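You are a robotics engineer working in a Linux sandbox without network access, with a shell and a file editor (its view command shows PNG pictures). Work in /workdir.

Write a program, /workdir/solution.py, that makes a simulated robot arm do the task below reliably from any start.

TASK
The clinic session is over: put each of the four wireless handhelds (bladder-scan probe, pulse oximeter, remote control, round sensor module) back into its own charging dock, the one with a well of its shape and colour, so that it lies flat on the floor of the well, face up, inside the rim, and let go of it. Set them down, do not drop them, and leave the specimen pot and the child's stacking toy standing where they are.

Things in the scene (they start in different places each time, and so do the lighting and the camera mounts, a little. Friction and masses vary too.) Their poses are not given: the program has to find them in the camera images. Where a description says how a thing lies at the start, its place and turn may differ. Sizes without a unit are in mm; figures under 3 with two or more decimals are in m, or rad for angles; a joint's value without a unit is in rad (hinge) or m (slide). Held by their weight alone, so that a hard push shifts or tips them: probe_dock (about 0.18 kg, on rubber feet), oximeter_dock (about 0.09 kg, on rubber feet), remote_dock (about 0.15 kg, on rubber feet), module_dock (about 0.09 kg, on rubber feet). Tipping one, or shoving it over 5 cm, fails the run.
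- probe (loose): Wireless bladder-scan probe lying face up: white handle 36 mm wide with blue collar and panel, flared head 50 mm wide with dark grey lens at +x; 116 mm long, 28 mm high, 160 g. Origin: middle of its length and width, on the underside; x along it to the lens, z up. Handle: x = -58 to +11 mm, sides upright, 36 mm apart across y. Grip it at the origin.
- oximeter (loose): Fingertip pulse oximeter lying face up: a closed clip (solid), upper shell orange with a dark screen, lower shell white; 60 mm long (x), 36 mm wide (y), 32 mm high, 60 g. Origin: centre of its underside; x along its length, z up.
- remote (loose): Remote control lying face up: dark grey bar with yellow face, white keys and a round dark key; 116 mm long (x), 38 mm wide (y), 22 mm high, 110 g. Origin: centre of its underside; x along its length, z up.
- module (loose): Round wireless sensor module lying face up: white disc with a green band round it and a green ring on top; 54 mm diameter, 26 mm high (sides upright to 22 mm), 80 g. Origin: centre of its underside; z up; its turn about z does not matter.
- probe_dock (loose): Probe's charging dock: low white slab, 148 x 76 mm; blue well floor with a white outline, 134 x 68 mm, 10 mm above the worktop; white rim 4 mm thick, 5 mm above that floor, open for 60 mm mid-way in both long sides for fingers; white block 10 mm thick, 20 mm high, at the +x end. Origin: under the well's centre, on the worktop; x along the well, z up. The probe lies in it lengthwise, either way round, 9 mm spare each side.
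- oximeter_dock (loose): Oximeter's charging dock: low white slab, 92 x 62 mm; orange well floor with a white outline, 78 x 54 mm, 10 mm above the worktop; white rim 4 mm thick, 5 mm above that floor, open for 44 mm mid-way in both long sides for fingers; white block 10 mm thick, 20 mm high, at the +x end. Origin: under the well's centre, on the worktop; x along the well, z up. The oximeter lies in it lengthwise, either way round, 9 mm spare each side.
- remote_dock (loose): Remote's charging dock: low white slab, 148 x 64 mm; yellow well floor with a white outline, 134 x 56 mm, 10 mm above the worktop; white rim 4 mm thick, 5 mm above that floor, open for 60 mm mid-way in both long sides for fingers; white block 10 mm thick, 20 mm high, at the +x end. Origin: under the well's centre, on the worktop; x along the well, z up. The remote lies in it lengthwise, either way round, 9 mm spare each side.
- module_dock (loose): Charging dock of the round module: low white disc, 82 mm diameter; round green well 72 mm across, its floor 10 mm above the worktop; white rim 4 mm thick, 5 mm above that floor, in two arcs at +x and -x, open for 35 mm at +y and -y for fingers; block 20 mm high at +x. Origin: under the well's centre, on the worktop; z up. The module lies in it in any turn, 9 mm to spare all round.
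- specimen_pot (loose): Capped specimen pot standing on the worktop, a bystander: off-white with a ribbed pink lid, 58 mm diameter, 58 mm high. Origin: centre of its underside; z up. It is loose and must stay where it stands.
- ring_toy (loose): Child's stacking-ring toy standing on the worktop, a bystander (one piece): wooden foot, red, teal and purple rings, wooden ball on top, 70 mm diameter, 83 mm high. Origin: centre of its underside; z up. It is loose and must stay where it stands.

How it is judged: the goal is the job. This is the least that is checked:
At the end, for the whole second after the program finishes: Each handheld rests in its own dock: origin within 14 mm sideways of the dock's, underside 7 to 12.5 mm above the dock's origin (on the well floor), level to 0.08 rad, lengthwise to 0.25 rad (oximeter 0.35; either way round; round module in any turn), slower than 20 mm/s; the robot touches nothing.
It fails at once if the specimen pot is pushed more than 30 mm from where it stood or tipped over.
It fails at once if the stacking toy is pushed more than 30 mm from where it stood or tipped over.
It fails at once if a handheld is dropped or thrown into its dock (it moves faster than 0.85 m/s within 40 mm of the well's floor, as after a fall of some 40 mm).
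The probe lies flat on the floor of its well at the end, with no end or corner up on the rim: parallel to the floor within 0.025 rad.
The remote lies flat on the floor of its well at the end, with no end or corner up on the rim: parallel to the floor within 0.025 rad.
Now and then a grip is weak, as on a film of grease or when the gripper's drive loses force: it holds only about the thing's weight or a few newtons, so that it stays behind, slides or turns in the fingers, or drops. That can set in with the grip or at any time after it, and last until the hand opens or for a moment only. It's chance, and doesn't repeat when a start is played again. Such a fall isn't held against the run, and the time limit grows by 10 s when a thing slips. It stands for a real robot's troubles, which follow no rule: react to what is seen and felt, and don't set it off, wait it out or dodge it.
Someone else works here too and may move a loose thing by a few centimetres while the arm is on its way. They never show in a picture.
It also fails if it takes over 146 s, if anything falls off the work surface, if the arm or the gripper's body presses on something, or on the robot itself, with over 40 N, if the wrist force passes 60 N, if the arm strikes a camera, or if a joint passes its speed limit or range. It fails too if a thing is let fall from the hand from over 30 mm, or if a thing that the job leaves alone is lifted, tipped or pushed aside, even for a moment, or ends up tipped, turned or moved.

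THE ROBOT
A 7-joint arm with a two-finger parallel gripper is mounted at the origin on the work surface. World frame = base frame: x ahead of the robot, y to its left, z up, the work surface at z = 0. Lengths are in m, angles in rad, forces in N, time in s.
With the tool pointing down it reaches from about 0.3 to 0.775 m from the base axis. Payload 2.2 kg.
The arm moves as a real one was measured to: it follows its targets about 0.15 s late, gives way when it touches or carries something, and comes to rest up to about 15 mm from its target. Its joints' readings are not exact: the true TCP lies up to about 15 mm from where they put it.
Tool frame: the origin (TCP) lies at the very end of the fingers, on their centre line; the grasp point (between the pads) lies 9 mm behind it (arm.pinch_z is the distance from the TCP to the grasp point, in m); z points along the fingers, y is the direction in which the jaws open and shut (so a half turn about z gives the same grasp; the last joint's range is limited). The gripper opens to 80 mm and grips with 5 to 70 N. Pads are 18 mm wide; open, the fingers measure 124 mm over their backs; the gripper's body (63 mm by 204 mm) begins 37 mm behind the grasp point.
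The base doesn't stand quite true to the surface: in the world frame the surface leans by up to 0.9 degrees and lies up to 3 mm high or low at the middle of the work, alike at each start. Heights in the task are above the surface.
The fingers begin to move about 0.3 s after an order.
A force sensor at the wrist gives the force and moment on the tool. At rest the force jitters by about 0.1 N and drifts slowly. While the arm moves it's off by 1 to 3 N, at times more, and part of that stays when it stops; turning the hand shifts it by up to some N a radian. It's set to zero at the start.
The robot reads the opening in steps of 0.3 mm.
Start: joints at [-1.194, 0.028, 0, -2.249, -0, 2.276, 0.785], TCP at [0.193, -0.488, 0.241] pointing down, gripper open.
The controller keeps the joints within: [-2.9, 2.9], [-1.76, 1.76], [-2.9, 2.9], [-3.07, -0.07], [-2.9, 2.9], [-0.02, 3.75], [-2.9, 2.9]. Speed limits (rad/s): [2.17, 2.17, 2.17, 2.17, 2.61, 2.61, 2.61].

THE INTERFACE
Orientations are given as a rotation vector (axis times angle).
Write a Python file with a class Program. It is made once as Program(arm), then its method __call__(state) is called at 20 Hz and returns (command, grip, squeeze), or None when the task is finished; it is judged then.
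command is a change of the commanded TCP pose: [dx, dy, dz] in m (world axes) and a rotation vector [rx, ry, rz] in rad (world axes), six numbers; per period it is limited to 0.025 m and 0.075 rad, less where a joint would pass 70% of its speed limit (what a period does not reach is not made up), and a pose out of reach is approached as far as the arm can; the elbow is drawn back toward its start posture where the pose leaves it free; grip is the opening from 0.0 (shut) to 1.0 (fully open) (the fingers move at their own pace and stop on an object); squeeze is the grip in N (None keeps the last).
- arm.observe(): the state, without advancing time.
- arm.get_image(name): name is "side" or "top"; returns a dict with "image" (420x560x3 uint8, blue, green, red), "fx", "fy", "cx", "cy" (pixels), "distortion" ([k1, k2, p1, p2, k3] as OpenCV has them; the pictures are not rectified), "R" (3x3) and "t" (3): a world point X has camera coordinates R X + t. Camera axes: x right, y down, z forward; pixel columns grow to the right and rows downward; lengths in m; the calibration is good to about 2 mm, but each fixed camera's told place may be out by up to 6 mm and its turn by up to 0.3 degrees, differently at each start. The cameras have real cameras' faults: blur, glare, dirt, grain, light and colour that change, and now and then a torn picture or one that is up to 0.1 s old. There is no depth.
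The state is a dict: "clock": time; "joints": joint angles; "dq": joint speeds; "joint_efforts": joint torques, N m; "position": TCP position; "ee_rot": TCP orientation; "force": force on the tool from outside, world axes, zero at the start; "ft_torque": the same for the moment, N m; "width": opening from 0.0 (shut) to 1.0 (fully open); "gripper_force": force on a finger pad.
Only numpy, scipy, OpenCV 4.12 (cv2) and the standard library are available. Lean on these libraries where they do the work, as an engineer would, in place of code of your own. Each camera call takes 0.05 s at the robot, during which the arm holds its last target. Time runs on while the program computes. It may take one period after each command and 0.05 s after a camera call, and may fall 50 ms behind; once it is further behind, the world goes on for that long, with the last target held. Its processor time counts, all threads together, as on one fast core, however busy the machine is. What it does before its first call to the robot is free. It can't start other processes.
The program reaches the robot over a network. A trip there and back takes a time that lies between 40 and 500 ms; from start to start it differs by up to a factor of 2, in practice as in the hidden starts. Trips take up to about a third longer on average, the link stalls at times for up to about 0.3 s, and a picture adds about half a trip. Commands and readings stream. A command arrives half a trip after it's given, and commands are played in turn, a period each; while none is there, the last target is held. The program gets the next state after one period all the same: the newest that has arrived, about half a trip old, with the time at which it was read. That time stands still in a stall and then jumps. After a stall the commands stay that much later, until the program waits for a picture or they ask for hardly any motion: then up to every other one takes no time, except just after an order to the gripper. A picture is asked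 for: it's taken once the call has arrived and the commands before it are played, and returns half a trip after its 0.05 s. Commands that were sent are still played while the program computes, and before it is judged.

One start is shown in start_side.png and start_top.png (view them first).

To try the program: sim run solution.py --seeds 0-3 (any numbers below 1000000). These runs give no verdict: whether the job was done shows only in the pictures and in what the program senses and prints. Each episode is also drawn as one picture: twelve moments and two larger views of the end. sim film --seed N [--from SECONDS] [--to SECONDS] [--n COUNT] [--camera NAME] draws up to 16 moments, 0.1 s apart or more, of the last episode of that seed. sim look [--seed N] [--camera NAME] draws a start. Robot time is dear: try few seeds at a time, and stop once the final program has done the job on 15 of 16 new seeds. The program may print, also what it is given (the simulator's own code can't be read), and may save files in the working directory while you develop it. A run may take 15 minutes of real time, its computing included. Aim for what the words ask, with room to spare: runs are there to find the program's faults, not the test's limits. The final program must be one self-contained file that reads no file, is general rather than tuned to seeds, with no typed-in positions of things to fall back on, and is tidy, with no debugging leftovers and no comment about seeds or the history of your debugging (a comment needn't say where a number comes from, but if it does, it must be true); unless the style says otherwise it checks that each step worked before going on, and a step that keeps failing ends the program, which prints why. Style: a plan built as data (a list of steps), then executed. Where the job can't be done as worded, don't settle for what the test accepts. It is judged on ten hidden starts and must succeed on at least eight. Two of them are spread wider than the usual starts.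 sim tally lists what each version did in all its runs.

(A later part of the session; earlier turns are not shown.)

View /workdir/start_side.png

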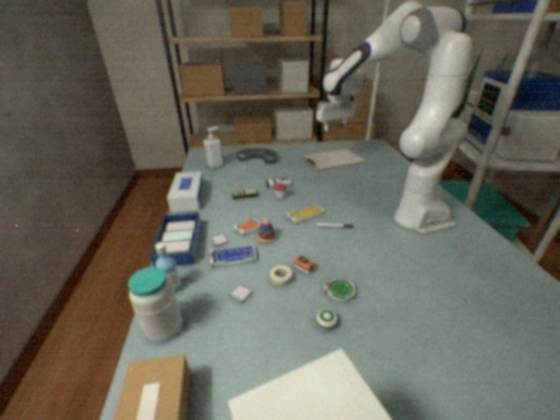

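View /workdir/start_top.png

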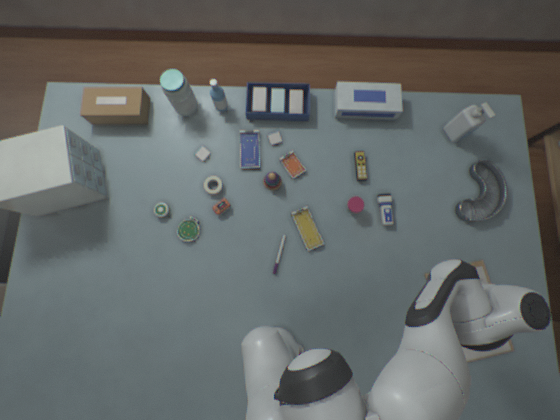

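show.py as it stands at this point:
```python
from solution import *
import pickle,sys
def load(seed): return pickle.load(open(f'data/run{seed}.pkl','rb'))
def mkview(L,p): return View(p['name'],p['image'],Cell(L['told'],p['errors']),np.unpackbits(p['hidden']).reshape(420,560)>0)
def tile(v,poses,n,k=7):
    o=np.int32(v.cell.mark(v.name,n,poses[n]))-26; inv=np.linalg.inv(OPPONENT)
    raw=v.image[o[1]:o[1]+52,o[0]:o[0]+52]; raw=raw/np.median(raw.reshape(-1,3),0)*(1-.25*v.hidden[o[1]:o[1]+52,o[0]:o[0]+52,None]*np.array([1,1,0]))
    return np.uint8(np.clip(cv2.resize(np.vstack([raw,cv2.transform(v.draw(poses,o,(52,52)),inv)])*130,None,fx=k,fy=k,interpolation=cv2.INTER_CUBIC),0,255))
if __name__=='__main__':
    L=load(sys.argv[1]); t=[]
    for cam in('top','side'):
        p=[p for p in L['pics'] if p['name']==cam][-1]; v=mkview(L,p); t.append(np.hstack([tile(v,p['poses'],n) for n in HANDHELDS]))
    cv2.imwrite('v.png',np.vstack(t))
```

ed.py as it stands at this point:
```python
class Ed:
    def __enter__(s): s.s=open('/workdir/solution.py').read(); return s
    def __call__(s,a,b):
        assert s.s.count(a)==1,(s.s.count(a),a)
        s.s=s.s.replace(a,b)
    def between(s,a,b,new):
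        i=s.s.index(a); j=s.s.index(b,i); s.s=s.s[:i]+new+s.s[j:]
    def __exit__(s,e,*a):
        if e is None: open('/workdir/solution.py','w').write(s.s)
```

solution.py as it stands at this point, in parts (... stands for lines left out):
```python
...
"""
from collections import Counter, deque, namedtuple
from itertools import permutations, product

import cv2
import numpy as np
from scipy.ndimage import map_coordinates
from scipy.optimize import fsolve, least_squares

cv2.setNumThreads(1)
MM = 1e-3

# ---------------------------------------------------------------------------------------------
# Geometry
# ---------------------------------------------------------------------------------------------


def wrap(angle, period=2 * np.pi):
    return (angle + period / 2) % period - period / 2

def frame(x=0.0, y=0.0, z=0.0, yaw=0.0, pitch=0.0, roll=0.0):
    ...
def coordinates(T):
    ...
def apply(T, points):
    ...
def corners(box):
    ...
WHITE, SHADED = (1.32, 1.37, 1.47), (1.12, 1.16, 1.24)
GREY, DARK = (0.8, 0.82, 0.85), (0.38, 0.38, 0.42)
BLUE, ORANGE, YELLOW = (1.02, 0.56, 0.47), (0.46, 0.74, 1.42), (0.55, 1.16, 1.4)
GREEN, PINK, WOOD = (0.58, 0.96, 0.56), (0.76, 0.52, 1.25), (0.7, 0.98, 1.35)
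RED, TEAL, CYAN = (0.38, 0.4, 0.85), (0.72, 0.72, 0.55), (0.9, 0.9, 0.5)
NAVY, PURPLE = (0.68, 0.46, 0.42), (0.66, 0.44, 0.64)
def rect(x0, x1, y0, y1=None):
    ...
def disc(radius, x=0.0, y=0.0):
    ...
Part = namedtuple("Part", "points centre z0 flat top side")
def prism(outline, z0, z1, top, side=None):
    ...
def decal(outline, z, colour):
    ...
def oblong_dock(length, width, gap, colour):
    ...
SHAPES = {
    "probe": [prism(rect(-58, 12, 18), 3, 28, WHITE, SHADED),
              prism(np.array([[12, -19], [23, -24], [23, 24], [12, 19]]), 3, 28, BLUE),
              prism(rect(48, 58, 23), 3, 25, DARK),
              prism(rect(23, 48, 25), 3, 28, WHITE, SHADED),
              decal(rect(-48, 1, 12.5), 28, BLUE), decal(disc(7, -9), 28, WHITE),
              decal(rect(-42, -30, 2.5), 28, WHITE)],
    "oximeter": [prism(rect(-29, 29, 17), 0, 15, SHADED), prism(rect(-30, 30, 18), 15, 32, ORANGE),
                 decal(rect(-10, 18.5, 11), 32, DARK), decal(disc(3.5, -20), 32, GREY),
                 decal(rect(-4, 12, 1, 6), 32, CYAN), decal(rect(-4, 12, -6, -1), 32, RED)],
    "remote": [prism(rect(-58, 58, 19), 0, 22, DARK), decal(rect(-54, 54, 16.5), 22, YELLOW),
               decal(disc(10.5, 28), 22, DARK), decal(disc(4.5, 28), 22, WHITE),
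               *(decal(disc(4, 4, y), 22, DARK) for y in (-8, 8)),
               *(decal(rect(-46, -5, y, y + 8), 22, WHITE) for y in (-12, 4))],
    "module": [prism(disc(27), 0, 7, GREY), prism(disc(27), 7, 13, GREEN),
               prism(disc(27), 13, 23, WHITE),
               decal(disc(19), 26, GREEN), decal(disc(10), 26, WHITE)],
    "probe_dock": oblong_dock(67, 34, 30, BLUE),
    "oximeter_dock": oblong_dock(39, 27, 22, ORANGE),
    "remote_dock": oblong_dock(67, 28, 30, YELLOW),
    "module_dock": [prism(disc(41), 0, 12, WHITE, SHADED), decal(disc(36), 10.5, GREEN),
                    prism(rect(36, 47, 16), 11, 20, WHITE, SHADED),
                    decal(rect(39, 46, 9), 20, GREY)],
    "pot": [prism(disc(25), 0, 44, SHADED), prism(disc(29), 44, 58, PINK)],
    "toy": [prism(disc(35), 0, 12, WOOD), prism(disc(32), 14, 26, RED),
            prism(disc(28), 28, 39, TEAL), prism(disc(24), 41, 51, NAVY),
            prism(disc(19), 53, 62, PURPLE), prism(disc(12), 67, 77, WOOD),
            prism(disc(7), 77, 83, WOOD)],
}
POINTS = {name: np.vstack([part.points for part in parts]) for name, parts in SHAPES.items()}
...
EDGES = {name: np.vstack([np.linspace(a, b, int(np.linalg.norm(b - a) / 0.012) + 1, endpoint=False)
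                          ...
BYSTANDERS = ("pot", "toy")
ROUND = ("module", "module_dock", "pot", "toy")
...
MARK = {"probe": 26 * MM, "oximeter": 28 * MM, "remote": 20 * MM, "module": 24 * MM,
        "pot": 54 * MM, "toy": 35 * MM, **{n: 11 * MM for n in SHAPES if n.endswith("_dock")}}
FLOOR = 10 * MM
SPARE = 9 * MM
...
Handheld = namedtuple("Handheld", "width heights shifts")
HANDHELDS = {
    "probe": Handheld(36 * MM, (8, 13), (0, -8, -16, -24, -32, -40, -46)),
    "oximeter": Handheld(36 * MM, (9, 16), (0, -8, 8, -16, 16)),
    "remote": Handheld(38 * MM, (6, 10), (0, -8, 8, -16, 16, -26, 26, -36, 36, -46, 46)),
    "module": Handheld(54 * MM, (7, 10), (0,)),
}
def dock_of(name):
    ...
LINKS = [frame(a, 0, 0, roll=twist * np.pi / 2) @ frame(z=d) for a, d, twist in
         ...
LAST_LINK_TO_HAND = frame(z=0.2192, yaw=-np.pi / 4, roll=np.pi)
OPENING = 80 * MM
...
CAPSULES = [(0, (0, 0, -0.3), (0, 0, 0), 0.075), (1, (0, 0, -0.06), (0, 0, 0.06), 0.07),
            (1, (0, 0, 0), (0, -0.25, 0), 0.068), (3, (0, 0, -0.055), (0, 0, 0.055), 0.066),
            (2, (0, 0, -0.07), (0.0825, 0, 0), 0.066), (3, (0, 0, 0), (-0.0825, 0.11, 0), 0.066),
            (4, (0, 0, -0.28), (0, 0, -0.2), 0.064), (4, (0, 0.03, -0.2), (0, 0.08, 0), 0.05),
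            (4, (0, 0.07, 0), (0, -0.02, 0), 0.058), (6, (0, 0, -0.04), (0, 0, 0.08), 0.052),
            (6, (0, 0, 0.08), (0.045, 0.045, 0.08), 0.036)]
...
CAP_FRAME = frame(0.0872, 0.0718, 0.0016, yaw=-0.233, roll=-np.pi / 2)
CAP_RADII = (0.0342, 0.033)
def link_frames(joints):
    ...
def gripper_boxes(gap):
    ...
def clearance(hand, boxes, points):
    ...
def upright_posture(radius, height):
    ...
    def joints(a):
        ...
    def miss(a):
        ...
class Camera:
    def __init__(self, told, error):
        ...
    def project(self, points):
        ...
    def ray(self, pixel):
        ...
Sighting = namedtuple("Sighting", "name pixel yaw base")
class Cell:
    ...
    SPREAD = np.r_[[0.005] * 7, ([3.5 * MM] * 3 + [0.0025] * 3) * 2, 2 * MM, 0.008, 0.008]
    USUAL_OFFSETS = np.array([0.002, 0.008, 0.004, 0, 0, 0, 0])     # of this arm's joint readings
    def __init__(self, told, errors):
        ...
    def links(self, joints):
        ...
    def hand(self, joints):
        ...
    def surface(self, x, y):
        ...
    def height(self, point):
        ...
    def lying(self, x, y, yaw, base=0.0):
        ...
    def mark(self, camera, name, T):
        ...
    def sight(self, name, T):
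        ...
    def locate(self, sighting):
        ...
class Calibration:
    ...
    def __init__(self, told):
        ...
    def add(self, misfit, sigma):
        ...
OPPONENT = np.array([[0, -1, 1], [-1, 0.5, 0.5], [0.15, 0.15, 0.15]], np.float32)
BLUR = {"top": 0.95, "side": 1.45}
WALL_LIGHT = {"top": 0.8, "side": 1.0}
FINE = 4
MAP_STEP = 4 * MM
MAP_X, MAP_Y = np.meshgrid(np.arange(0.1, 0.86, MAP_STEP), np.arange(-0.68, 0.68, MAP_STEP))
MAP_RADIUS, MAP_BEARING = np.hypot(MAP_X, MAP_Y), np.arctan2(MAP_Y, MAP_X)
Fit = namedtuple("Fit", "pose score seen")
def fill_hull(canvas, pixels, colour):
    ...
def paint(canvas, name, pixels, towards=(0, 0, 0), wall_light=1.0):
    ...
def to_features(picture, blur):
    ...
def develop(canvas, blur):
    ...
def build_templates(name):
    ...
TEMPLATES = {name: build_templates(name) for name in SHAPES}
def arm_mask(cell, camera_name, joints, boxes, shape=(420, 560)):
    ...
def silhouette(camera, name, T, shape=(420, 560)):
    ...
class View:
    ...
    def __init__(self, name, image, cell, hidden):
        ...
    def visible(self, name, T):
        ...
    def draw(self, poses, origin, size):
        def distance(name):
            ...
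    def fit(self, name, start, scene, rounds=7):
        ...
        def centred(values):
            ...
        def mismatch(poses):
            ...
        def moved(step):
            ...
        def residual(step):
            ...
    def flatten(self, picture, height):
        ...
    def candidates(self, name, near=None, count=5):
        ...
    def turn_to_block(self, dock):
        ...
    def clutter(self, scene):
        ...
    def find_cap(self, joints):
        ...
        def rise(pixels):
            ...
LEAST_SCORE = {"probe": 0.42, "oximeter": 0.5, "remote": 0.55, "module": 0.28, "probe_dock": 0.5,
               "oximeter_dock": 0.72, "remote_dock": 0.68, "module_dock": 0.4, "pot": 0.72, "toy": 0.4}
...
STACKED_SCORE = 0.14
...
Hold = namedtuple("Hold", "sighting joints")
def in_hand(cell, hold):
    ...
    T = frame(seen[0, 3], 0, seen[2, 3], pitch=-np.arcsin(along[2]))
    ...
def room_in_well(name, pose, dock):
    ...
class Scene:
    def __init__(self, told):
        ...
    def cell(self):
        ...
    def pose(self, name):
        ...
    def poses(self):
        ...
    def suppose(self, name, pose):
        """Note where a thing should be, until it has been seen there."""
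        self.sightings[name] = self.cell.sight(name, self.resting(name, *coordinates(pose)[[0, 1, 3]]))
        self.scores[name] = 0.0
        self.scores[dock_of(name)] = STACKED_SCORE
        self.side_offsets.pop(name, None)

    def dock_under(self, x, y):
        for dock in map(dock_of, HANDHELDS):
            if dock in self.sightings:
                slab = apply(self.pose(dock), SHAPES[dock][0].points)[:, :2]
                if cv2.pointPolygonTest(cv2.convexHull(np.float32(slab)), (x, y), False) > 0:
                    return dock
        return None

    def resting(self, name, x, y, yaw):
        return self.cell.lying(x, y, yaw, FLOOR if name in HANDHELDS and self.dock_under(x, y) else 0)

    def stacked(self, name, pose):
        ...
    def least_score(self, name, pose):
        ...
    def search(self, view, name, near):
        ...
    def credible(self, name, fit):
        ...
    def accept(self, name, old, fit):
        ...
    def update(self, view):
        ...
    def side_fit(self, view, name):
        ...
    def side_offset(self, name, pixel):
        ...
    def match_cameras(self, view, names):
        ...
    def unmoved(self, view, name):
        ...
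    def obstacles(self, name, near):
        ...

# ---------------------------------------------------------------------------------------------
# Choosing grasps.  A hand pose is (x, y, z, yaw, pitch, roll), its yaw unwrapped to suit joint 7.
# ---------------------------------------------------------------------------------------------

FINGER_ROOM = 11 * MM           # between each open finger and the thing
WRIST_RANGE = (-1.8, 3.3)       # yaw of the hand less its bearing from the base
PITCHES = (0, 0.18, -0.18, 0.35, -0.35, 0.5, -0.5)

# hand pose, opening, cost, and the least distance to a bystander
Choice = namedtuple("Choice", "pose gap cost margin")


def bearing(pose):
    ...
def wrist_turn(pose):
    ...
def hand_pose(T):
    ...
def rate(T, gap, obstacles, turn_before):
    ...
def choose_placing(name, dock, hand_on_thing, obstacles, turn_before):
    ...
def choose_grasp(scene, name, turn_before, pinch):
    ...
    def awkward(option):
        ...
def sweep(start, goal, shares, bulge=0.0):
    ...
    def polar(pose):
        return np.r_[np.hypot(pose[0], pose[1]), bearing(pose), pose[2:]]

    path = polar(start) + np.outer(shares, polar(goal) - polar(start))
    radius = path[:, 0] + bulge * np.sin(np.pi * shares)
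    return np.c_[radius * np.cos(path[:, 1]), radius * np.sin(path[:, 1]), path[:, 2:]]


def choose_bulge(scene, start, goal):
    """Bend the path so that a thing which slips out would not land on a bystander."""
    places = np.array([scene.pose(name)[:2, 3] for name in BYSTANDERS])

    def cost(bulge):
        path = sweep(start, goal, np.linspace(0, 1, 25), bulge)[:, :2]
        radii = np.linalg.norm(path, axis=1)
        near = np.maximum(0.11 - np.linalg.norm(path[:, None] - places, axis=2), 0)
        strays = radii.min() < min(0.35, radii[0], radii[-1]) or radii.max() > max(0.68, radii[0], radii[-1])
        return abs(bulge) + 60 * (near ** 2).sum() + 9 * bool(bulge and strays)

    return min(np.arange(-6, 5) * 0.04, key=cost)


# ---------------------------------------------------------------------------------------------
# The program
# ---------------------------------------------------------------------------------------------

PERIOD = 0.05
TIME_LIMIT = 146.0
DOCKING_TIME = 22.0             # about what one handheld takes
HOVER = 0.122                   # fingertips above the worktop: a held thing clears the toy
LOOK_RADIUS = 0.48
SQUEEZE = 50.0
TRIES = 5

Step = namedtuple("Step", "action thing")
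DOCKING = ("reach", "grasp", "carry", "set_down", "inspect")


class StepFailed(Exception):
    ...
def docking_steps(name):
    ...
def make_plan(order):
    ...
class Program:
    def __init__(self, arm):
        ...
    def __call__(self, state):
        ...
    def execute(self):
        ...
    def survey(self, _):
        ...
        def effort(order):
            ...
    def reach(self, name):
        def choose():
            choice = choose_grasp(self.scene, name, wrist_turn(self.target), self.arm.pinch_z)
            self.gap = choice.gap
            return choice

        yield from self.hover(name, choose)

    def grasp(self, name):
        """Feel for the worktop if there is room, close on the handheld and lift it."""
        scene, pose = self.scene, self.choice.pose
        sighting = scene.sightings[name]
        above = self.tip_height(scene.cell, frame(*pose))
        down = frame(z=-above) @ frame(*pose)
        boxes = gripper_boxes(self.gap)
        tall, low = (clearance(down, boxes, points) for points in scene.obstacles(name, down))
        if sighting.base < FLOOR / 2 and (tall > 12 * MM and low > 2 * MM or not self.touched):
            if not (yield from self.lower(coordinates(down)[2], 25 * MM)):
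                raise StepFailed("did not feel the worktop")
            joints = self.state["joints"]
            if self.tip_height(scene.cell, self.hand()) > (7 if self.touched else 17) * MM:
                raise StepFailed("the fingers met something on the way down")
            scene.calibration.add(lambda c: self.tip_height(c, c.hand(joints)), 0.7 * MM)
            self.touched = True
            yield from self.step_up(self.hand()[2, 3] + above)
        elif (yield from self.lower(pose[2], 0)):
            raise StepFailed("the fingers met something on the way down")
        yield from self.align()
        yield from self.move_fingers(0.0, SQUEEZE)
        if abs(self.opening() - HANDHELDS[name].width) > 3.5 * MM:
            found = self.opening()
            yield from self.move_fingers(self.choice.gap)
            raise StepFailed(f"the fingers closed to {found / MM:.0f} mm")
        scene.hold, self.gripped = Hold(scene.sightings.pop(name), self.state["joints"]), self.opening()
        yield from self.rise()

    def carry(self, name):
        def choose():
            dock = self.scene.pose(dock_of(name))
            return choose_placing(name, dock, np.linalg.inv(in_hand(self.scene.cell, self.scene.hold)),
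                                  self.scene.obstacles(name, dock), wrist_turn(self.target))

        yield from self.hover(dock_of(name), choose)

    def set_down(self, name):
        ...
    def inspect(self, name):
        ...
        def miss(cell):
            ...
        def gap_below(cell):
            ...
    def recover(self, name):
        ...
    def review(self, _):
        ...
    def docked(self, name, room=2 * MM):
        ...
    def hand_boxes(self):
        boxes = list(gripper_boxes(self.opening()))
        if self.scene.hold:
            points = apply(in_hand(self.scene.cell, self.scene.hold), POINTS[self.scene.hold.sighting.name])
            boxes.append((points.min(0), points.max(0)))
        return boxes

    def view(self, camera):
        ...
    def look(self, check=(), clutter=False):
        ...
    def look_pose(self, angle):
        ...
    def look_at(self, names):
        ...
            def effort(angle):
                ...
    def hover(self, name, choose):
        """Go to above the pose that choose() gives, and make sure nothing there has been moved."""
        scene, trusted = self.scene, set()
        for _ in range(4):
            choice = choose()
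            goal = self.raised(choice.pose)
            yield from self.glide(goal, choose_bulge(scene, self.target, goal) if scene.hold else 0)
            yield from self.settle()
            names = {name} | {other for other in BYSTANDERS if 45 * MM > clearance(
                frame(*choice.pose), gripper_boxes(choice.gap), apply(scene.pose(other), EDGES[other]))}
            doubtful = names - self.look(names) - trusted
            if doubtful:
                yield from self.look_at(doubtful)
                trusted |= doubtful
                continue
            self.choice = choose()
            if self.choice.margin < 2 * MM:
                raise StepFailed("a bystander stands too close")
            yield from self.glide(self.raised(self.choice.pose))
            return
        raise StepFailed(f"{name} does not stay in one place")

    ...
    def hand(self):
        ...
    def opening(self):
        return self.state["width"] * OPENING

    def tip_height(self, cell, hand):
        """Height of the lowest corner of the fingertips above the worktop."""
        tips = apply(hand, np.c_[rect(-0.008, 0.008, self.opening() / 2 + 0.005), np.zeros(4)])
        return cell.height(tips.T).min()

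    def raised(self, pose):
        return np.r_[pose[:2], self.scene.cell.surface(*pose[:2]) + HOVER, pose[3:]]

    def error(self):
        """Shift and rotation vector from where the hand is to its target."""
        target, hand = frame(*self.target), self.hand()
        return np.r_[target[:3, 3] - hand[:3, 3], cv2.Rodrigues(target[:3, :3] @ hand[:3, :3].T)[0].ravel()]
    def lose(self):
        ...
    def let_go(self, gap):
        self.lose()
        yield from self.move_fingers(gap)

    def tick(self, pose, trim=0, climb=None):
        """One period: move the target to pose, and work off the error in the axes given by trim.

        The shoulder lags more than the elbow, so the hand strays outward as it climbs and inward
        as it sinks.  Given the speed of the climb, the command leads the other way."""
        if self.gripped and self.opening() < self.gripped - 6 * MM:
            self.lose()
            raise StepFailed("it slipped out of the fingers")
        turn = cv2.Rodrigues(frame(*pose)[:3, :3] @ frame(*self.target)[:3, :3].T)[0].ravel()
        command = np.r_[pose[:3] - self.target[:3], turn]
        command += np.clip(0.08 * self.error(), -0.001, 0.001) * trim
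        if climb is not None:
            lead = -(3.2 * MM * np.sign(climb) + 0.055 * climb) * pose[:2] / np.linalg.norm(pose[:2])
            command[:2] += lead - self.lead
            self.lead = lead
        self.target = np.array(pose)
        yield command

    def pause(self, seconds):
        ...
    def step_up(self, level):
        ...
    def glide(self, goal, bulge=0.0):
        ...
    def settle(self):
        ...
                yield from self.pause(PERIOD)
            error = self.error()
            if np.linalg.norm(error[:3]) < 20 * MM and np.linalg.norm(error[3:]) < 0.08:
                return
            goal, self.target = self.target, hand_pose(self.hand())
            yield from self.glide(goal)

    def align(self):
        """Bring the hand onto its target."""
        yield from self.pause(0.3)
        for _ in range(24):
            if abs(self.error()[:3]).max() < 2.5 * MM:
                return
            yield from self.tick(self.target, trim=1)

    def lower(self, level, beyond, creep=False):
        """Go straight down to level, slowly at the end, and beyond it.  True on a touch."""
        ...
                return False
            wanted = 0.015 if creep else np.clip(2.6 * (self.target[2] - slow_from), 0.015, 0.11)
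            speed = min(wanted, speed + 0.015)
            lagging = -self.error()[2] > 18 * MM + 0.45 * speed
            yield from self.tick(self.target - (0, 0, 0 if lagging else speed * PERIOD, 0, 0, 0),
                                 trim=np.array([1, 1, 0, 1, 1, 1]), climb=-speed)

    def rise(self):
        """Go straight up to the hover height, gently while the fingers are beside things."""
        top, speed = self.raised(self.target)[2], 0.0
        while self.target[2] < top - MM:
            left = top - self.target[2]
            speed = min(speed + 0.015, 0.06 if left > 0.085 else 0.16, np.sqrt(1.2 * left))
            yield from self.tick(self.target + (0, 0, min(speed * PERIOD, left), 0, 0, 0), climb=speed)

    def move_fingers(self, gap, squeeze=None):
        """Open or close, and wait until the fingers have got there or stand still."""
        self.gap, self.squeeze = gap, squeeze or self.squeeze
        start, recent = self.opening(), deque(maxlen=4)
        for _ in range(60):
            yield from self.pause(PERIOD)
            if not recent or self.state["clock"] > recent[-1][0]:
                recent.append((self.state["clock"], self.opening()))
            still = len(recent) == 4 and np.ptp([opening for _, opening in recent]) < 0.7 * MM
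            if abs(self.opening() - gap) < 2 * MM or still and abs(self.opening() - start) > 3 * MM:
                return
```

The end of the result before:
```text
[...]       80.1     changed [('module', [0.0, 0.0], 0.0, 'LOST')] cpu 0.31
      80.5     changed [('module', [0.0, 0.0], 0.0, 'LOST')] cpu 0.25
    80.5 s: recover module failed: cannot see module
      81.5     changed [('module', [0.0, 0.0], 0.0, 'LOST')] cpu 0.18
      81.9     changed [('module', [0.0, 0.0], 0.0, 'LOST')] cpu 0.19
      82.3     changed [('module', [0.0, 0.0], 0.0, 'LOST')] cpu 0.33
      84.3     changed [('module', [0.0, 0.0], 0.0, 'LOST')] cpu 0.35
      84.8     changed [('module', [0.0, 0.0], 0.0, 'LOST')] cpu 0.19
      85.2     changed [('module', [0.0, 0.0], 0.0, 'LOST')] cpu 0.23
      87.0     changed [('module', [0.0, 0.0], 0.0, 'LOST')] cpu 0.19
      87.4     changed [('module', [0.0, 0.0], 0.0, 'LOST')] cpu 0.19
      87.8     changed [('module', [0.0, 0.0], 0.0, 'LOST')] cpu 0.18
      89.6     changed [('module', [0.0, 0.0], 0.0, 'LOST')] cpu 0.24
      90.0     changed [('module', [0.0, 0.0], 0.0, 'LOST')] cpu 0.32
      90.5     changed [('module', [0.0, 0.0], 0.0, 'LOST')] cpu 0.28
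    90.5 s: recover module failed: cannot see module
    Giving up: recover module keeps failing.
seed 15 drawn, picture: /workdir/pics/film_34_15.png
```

```bash
cd /workdir; python3 - <<'E'
from show import *
rows=[]
for s,n in(('j14','probe'),('j15','module')):
    L=load(s); r=[]
    for cam in('top','side'):
        p=[p for p in L['pics'] if p['name']==cam][-1]; v=mkview(L,p); uv=v.cell.mark(cam,n,p['poses'][n])
        r.append(cv2.warpAffine(p['image'],np.array([[5,0,400-5*uv[0]],[0,5,300-5*uv[1]]]),(800,600),flags=cv2.INTER_CUBIC))
    rows.append(np.hstack(r))
cv2.imwrite('v.png',np.vstack(rows))
E
sim film --seed 14 --from 14.9 --to 16.4 --n 16 --camera side
```

View /workdir/v.png

```text
picture: /workdir/pics/part_0_14.png
```

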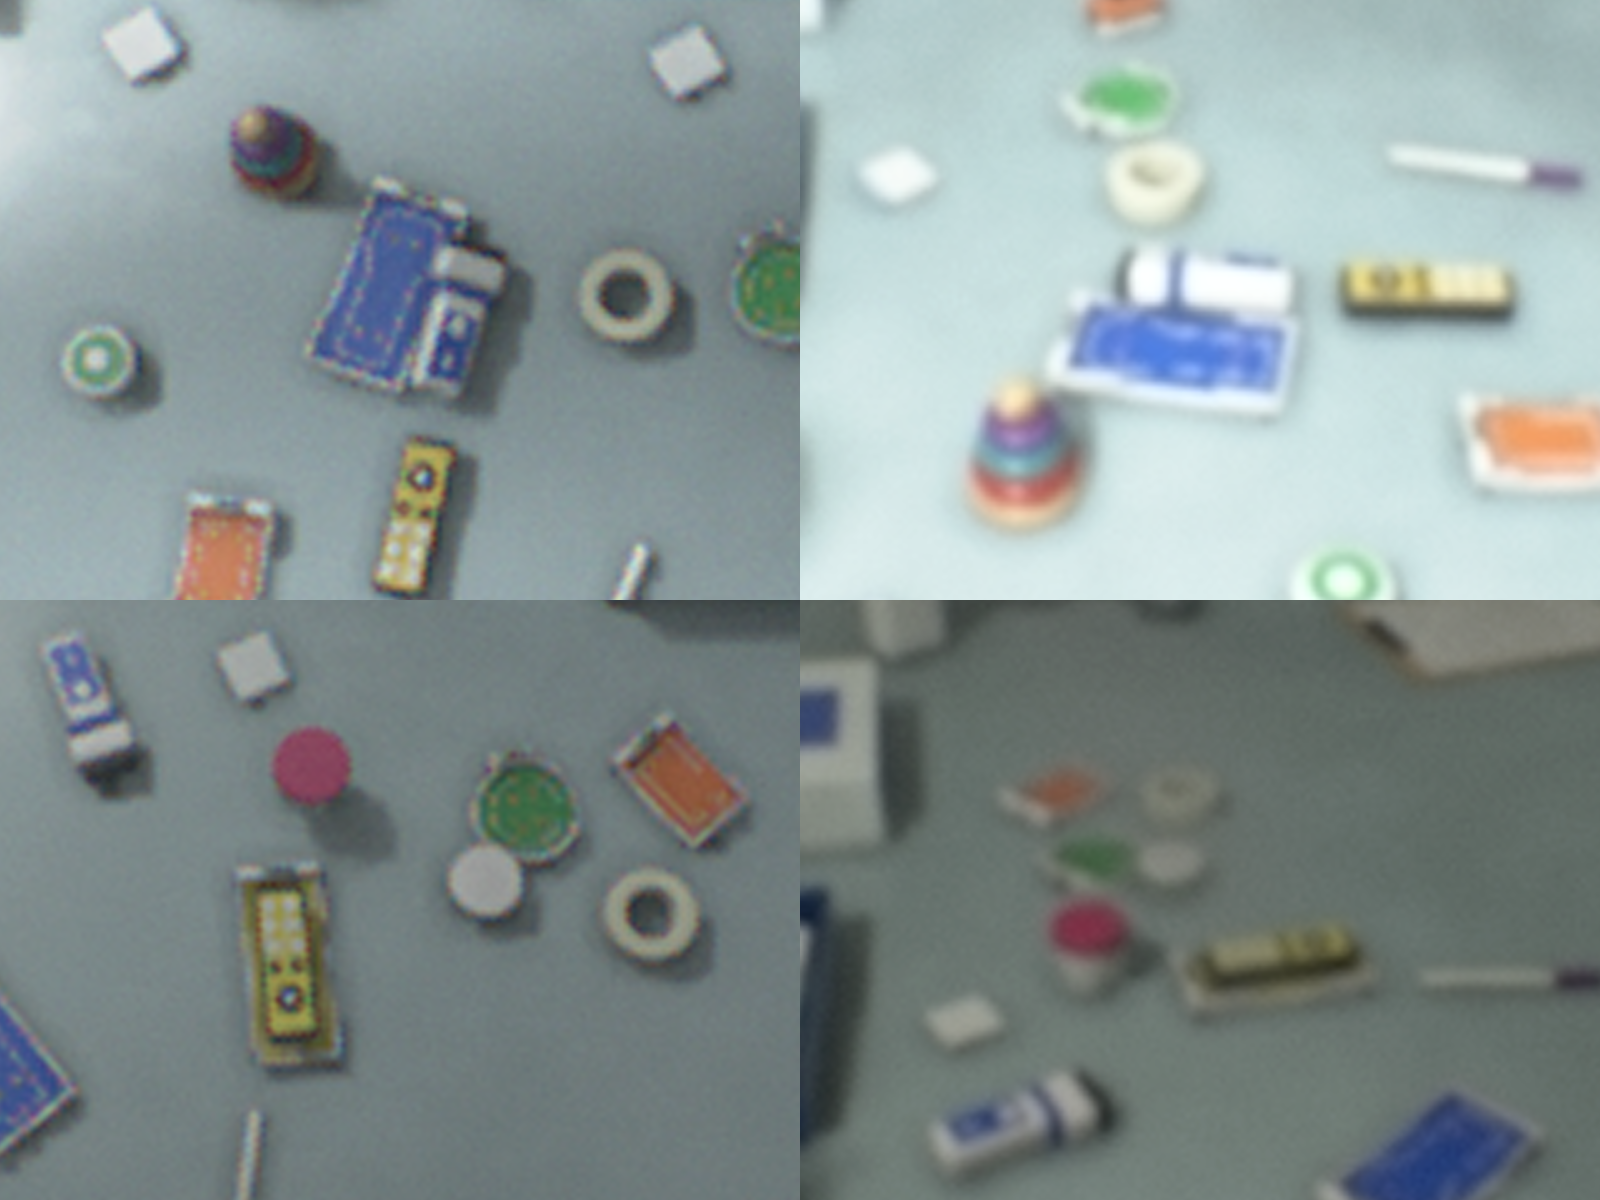

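```bash
cd /workdir; python3 - <<'E'
from show import *
L=load('j14'); 
for p in [p for p in L['pics'] if p['name']=='top'][6::9][:3]:
    v=mkview(L,p); sc=Scene(L['told']); sc.calibration.cell=v.cell; sc.sightings={n:v.cell.sight(n,T) for n,T in p['poses'].items()}
    f=sc.search(v,'probe',p['poses']['probe'][:2,3]); print(f.score,f.seen,coordinates(f.pose).round(3),np.round(v.candidates('probe',p['poses']['probe'][:2,3]),3))
    for roll in(0,.35,-.35):
      for z in (0,.01):
        c=coordinates(f.pose); g=v.fit('probe',v.cell.lying(c[0],c[1],c[3],z)@frame(z=.014,roll=roll)@frame(z=-.014),sc.poses()); print('   ',roll,z,round(g.score,2),coordinates(g.pose).round(3))
E
```

```text
0.08200629805052728 1.0 [ 5.370e-01  1.380e-01  1.000e-03 -3.078e+00  6.000e-03 -1.000e-03] [[0.6   0.184 6.021]
 [0.532 0.2   2.88 ]
 [0.564 0.18  5.498]
 [0.532 0.216 1.571]
 [0.568 0.176 3.927]]
    0 0 0.09 [ 5.370e-01  1.380e-01  1.000e-03 -3.092e+00  6.000e-03 -1.000e-03]
    0 0.01 0.09 [ 5.340e-01  1.360e-01  1.100e-02 -3.077e+00  6.000e-03 -1.000e-03]
    0.35 0 0.12 [ 5.380e-01  1.280e-01  1.000e-03 -3.048e+00 -5.000e-03  3.490e-01]
    0.35 0.01 0.11 [ 5.350e-01  1.270e-01  1.100e-02 -3.055e+00 -3.000e-03  3.490e-01]
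    -0.35 0 0.08 [ 5.360e-01  1.470e-01  2.000e-03  3.103e+00 -3.200e-02 -3.500e-01]
    -0.35 0.01 0.08 [ 0.534  0.146  0.012  3.101 -0.032 -0.35 ]
0.08992055805317123 0.8577494692144374 [ 5.360e-01  1.390e-01  1.000e-03 -3.094e+00  6.000e-03 -2.000e-03] [[0.6   0.184 6.021]
 [0.532 0.2   2.88 ]
 [0.564 0.18  5.498]
 [0.532 0.216 1.571]
 [0.544 0.188 4.189]]
    0 0 0.1 [ 5.360e-01  1.370e-01  1.000e-03 -3.077e+00  6.000e-03 -2.000e-03]
    0 0.01 0.09 [ 5.340e-01  1.350e-01  1.100e-02 -3.042e+00  6.000e-03 -1.000e-03]
    0.35 0 0.12 [ 5.370e-01  1.290e-01  2.000e-03 -3.066e+00 -4.000e-03  3.480e-01]
    0.35 0.01 0.12 [ 0.535  0.127  0.012 -3.044 -0.012  0.348]
    -0.35 0 0.08 [ 5.350e-01  1.470e-01  2.000e-03  3.112e+00 -2.200e-02 -3.510e-01]
    -0.35 0.01 0.07 [ 0.533  0.146  0.012  3.092 -0.03  -0.351]
0.10918384894788458 1.0 [ 5.360e-01  1.390e-01  1.000e-03 -3.105e+00  6.000e-03 -2.000e-03] [[0.6   0.184 6.021]
 [0.532 0.2   2.88 ]
 [0.564 0.18  5.498]
 [0.532 0.216 1.571]
 [0.544 0.188 4.189]]
    0 0 0.11 [ 5.360e-01  1.370e-01  1.000e-03 -3.052e+00  6.000e-03 -2.000e-03]
    0 0.01 0.11 [ 5.34e-01  1.36e-01  1.10e-02 -3.09e+00  6.00e-03 -2.00e-03]
    0.35 0 0.13 [ 5.370e-01  1.290e-01  2.000e-03 -3.051e+00 -1.400e-02  3.480e-01]
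    0.35 0.01 0.13 [ 0.535  0.128  0.012 -3.06  -0.011  0.348]
    -0.35 0 0.1 [ 5.360e-01  1.480e-01  2.000e-03  3.081e+00 -3.000e-02 -3.510e-01]
    -0.35 0.01 0.09 [ 0.534  0.146  0.012  3.094 -0.025 -0.351]
```

```bash
cd /workdir; python3 - <<'E'
from ed import Ed
with Ed() as r:
    r('''    def candidates(self, name, near=None, count=5):
        """Likely (x, y, yaw) of a thing in the whole work area, or near a point."""
        features = np.where(self.hidden[..., None], OPPONENT.sum(1), self.features)
        flat = self.flatten(features, MARK[name])
''','''    def candidates(self, name, scene, near=None, count=5):
        """Likely (x, y, yaw) of a thing in the whole work area, or near a point."""
        others = {other: T for other, T in scene.items() if other != name}
        drawn, worktop = self.draw(others, (0, 0), self.hidden.shape[::-1]), OPPONENT.sum(1)
        explained = (np.linalg.norm(self.features - drawn, axis=2)
                     < np.linalg.norm(self.features - worktop, axis=2) - 0.02)
        flat = self.flatten(np.where((self.hidden | explained)[..., None], worktop, self.features), MARK[name])
''')
    r('near[1]) < 0.1','near[1]) < 0.13')
    r('view.candidates(name, near)','view.candidates(name, poses, near)')
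E
python3 - <<'E'
from show import *
import time
L=load('j14'); 
for p in [p for p in L['pics'] if p['name']=='top'][6::9][:3]:
    v=mkview(L,p); sc=Scene(L['told']); sc.calibration.cell=v.cell; sc.sightings={n:v.cell.sight(n,T) for n,T in p['poses'].items()}
    t=time.process_time();f=sc.search(v,'probe',p['poses']['probe'][:2,3]); print(time.process_time()-t,f.score,f.seen,coordinates(f.pose).round(3),np.round(v.candidates('probe',sc.poses(),p['poses']['probe'][:2,3]),3).tolist())
    for roll in(0,.35,-.35):
      for z in (0,.01):
        c=coordinates(f.pose); g=v.fit('probe',v.cell.lying(c[0],c[1],c[3],z)@frame(z=.014,roll=roll)@frame(z=-.014),sc.poses()); print('   ',roll,z,round(g.score,2),coordinates(g.pose).round(3).tolist())
E
```

```text
0.818502335 0.6355553299641734 1.0 [ 0.543  0.139  0.001 -0.149 -0.005  0.003] [[0.544, 0.136, 6.021], [0.48, 0.144, 3.142], [0.512, 0.112, 4.712], [0.528, 0.168, 1.047], [0.52, 0.144, 2.88]]
    0 0 0.64 [0.543, 0.14, 0.001, -0.147, -0.005, 0.003]
    0 0.01 0.64 [0.541, 0.138, 0.011, -0.15, -0.005, 0.003]
    0.35 0 0.64 [0.544, 0.148, 0.002, -0.18, 0.006, 0.353]
    0.35 0.01 0.64 [0.542, 0.147, 0.012, -0.181, 0.006, 0.353]
    -0.35 0 0.59 [0.542, 0.132, 0.002, -0.11, 0.009, -0.347]
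    -0.35 0.01 0.6 [0.54, 0.13, 0.012, -0.121, 0.005, -0.347]
0.761254343 0.651272710560441 0.9638297872340426 [ 0.543  0.14   0.001 -0.145 -0.005  0.003] [[0.544, 0.136, 6.021], [0.48, 0.144, 3.142], [0.504, 0.112, 4.451], [0.528, 0.168, 1.047], [0.52, 0.144, 2.88]]
    0 0 0.65 [0.543, 0.14, 0.001, -0.147, -0.005, 0.003]
    0 0.01 0.65 [0.54, 0.138, 0.011, -0.15, -0.005, 0.003]
    0.35 0 0.65 [0.544, 0.148, 0.002, -0.176, 0.006, 0.353]
    0.35 0.01 0.65 [0.542, 0.147, 0.012, -0.183, 0.008, 0.353]
    -0.35 0 0.59 [0.542, 0.132, 0.002, -0.116, 0.005, -0.347]
    -0.35 0.01 0.61 [0.54, 0.13, 0.012, -0.119, 0.004, -0.347]
0.8174320220000002 0.6477712327472405 1.0 [ 0.543  0.14   0.001 -0.146 -0.005  0.003] [[0.544, 0.136, 6.021], [0.48, 0.144, 3.142], [0.512, 0.112, 4.712], [0.508, 0.172, 1.833], [0.52, 0.14, 3.142]]
    0 0 0.65 [0.543, 0.14, 0.001, -0.147, -0.005, 0.003]
    0 0.01 0.65 [0.54, 0.139, 0.011, -0.147, -0.005, 0.003]
    0.35 0 0.65 [0.544, 0.149, 0.002, -0.177, 0.006, 0.353]
    0.35 0.01 0.65 [0.542, 0.147, 0.012, -0.184, 0.009, 0.353]
    -0.35 0 0.6 [0.542, 0.132, 0.002, -0.112, 0.007, -0.347]
    -0.35 0.01 0.61 [0.54, 0.131, 0.012, -0.115, 0.006, -0.347]
```

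```bash
cd /workdir; python3 - <<'E'
from ed import Ed
with Ed() as r:
    r.between('def choose_bulge(','# -------------------------','''def choose_route(scene, start, goal, boxes):
    """The bulge and height of a path on which a thing that slips out does and takes least harm:
    low, over bare worktop, and well away from the bystanders."""
    name, poses = scene.hold.sighting.name, scene.poses()
    tall = np.vstack([apply(poses[other], EDGES[other]) for other in BYSTANDERS])
    low = np.vstack([scene.clutter] + [apply(T, EDGES[other]) for other, T in poses.items()
                                       if other not in (*BYSTANDERS, dock_of(name))])
    trees = KDTree(tall[:, :2]), KDTree(low[:, :2])
    low_height = min(CARRY - boxes[:, 0, 2].min(), HOVER)
    routes = []
    for bulge in np.arange(-7, 5) * 0.035:
        path = sweep(start, goal, np.linspace(0, 1, 33), bulge)
        radii = np.hypot(path[:, 0], path[:, 1])
        if bulge and (radii.min() < min(0.35, *radii[[0, -1]]) or radii.max() > max(0.68, *radii[[0, -1]])):
            continue
        to_tall, to_low = (tree.query(path[:, :2])[0] for tree in trees)
        cost = (abs(bulge) + 3 * np.mean(np.maximum(1 - to_tall / 0.08, 0))
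                + 0.6 * np.mean(np.maximum(1 - to_low / 0.05, 0)))
        path[:, 2] = scene.cell.surface(path[:, 0], path[:, 1]) + low_height
        free = all(clearance(frame(*pose), boxes, tall) > 27 * MM for pose in path)
        routes.append((cost, bulge, low_height) if free else (cost + 0.2, bulge, HOVER))
    return min(routes)[1:]


''')
    r('from scipy.optimize import fsolve, least_squares\n','from scipy.optimize import fsolve, least_squares\nfrom scipy.spatial import KDTree\n')
    r('HOVER = 0.122                   # fingertips above the worktop: a held thing clears the toy\n','')
    r('PITCHES = (0,','HOVER = 0.122                   # fingertips above the worktop: a held thing clears the toy\nCARRY = 0.062                   # a held thing above the worktop: it clears all but the bystanders\nPITCHES = (0,')
    r('''            goal = self.raised(choice.pose)
            yield from self.glide(goal, choose_bulge(scene, self.target, goal) if scene.hold else 0)
''','''            bulge, height = 0, HOVER
            if scene.hold:
                bulge, height = choose_route(scene, self.target, choice.pose, self.hand_boxes())
            yield from self.rise(height)
            yield from self.glide(self.raised(choice.pose, height), bulge)
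            yield from self.rise()
''')
    r('''            boxes.append((points.min(0), points.max(0)))
        return boxes''','''            boxes.append((points.min(0), points.max(0)))
        return np.array(boxes)''')
    r('''    def raised(self, pose):
        return np.r_[pose[:2], self.scene.cell.surface(*pose[:2]) + HOVER, pose[3:]]''','''    def raised(self, pose, height=HOVER):
        return np.r_[pose[:2], self.scene.cell.surface(*pose[:2]) + height, pose[3:]]''')
    r.between('    def rise(self','    def move_fingers','''    def rise(self, height=HOVER):
        """Go straight up to a height above the worktop, gently while the fingers are beside things."""
        top, speed = self.raised(self.target, height)[2], 0.0
        while self.target[2] < top - MM:
            left = top - self.target[2]
            speed = min(speed + 0.02, 0.06 if height - left < 0.037 else 0.16, np.sqrt(1.2 * left))
            yield from self.tick(self.target + (0, 0, min(speed * PERIOD, left), 0, 0, 0), climb=speed)

''')
    r.between('    def grasp(self','    def carry(','''    def grasp(self, name):
        """Feel for the worktop if there is room, close on the handheld and lift it."""
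        scene, pose = self.scene, self.choice.pose
        base, resting = scene.sightings[name].base, self.state["force"][2]
        above = self.tip_height(scene.cell, frame(*pose))
        down = frame(z=-above) @ frame(*pose)
        tall, low = (clearance(down, gripper_boxes(self.gap), points)
                     for points in scene.obstacles(name, down))
        feel = base < FLOOR / 2 and tall > (12 if self.touched else 5) * MM and low > 2 * MM
        if (yield from self.lower(down[2, 3], 25 * MM) if feel else self.lower(pose[2], 0)):
            joints = self.state["joints"]
            if feel and self.tip_height(scene.cell, self.hand()) < (5 if self.touched else 12) * MM:
                scene.calibration.add(lambda c: self.tip_height(c, c.hand(joints)), 0.7 * MM)
                self.touched = True
            else:
                above = 2.5 * MM    # a finger stands on something low, such as a dock: grip there
            yield from self.step_up(self.hand()[2, 3] + above)
        elif feel:
            raise StepFailed("did not feel the worktop")
        yield from self.align(resting)
        if self.tip_height(scene.cell, self.hand()) > base + POINTS[name][:, 2].max() - 3 * MM:
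            raise StepFailed("the fingers met something on the way down")
        yield from self.move_fingers(0.0)
        width = self.opening()
        if abs(width - HANDHELDS[name].width) > 3.5 * MM:
            yield from self.move_fingers(self.choice.gap)
            raise StepFailed(f"the fingers closed to {width / MM:.0f} mm")
        scene.hold, self.gripped = Hold(scene.sightings.pop(name), self.state["joints"]), width
        yield from self.rise(CARRY)

''')
    r('''    def align(self):
        """Bring the hand onto its target."""
        yield from self.pause(0.3)
        for _ in range(24):
            if abs(self.error()[:3]).max() < 2.5 * MM:''','''    def align(self, resting):
        """Bring the hand onto its target, unless it meets something."""
        yield from self.pause(0.4)
        for _ in range(24):
            if abs(self.error()[:3]).max() < 2.5 * MM or self.state["force"][2] - resting > 6:''')
    r('def move_fingers(self, gap, squeeze=None):','def move_fingers(self, gap):')
    r('self.gap, self.squeeze = gap, squeeze or self.squeeze','self.gap = gap')
    r('''        self.lose()
        yield from self.move_fingers(gap)
''','''        self.lose()
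        yield from self.move_fingers(gap)
        self.squeeze = SQUEEZE
''')
    r('''        return self.cell.lying(x, y, yaw, FLOOR if name in HANDHELDS and self.dock_under(x, y) else 0)''','''        """The frame of a thing at a place: on a dock if it is a handheld well over one."""
        flat = self.cell.lying(x, y, yaw)
        if name in HANDHELDS:
            half = 0.7 * POINTS[name].max(0)
            spots = apply(flat, np.array([(0, 0, 0), *corners((-half, half))[::2]]))
            if any(self.dock_under(*spot[:2]) for spot in spots):
                return self.cell.lying(x, y, yaw, FLOOR)
        return flat''')
E
python3 - <<'E'
import re
s=open('/workdir/solution.py').read()
i=s.index('    def dock_under'); print(s[i:i+1300])
E
```

```text
    def dock_under(self, x, y):
        for dock in map(dock_of, HANDHELDS):
            if dock in self.sightings:
                slab = apply(self.pose(dock), SHAPES[dock][0].points)[:, :2]
                if cv2.pointPolygonTest(cv2.convexHull(np.float32(slab)), (x, y), False) > 0:
                    return dock
        return None

    def resting(self, name, x, y, yaw):
        """The frame of a thing at a place: on a dock if it is a handheld well over one."""
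        flat = self.cell.lying(x, y, yaw)
        if name in HANDHELDS:
            half = 0.7 * POINTS[name].max(0)
            spots = apply(flat, np.array([(0, 0, 0), *corners((-half, half))[::2]]))
            if any(self.dock_under(*spot[:2]) for spot in spots):
                return self.cell.lying(x, y, yaw, FLOOR)
        return flat

    def stacked(self, name, pose):
        """Whether this is a handheld on a dock, or a dock with its handheld on it."""
        guest = self.sightings.get(name.removesuffix("_dock"))
        if name.endswith("_dock") and guest:
            return np.linalg.norm(self.cell.locate(guest)[:2, 3] - pose[:2, 3]) < 0.04
        return self.cell.height(pose[:3, 3]) > FLOOR / 2

    def least_score(self, name, pose):
        """The score that a fit must reach; less is asked where the
```

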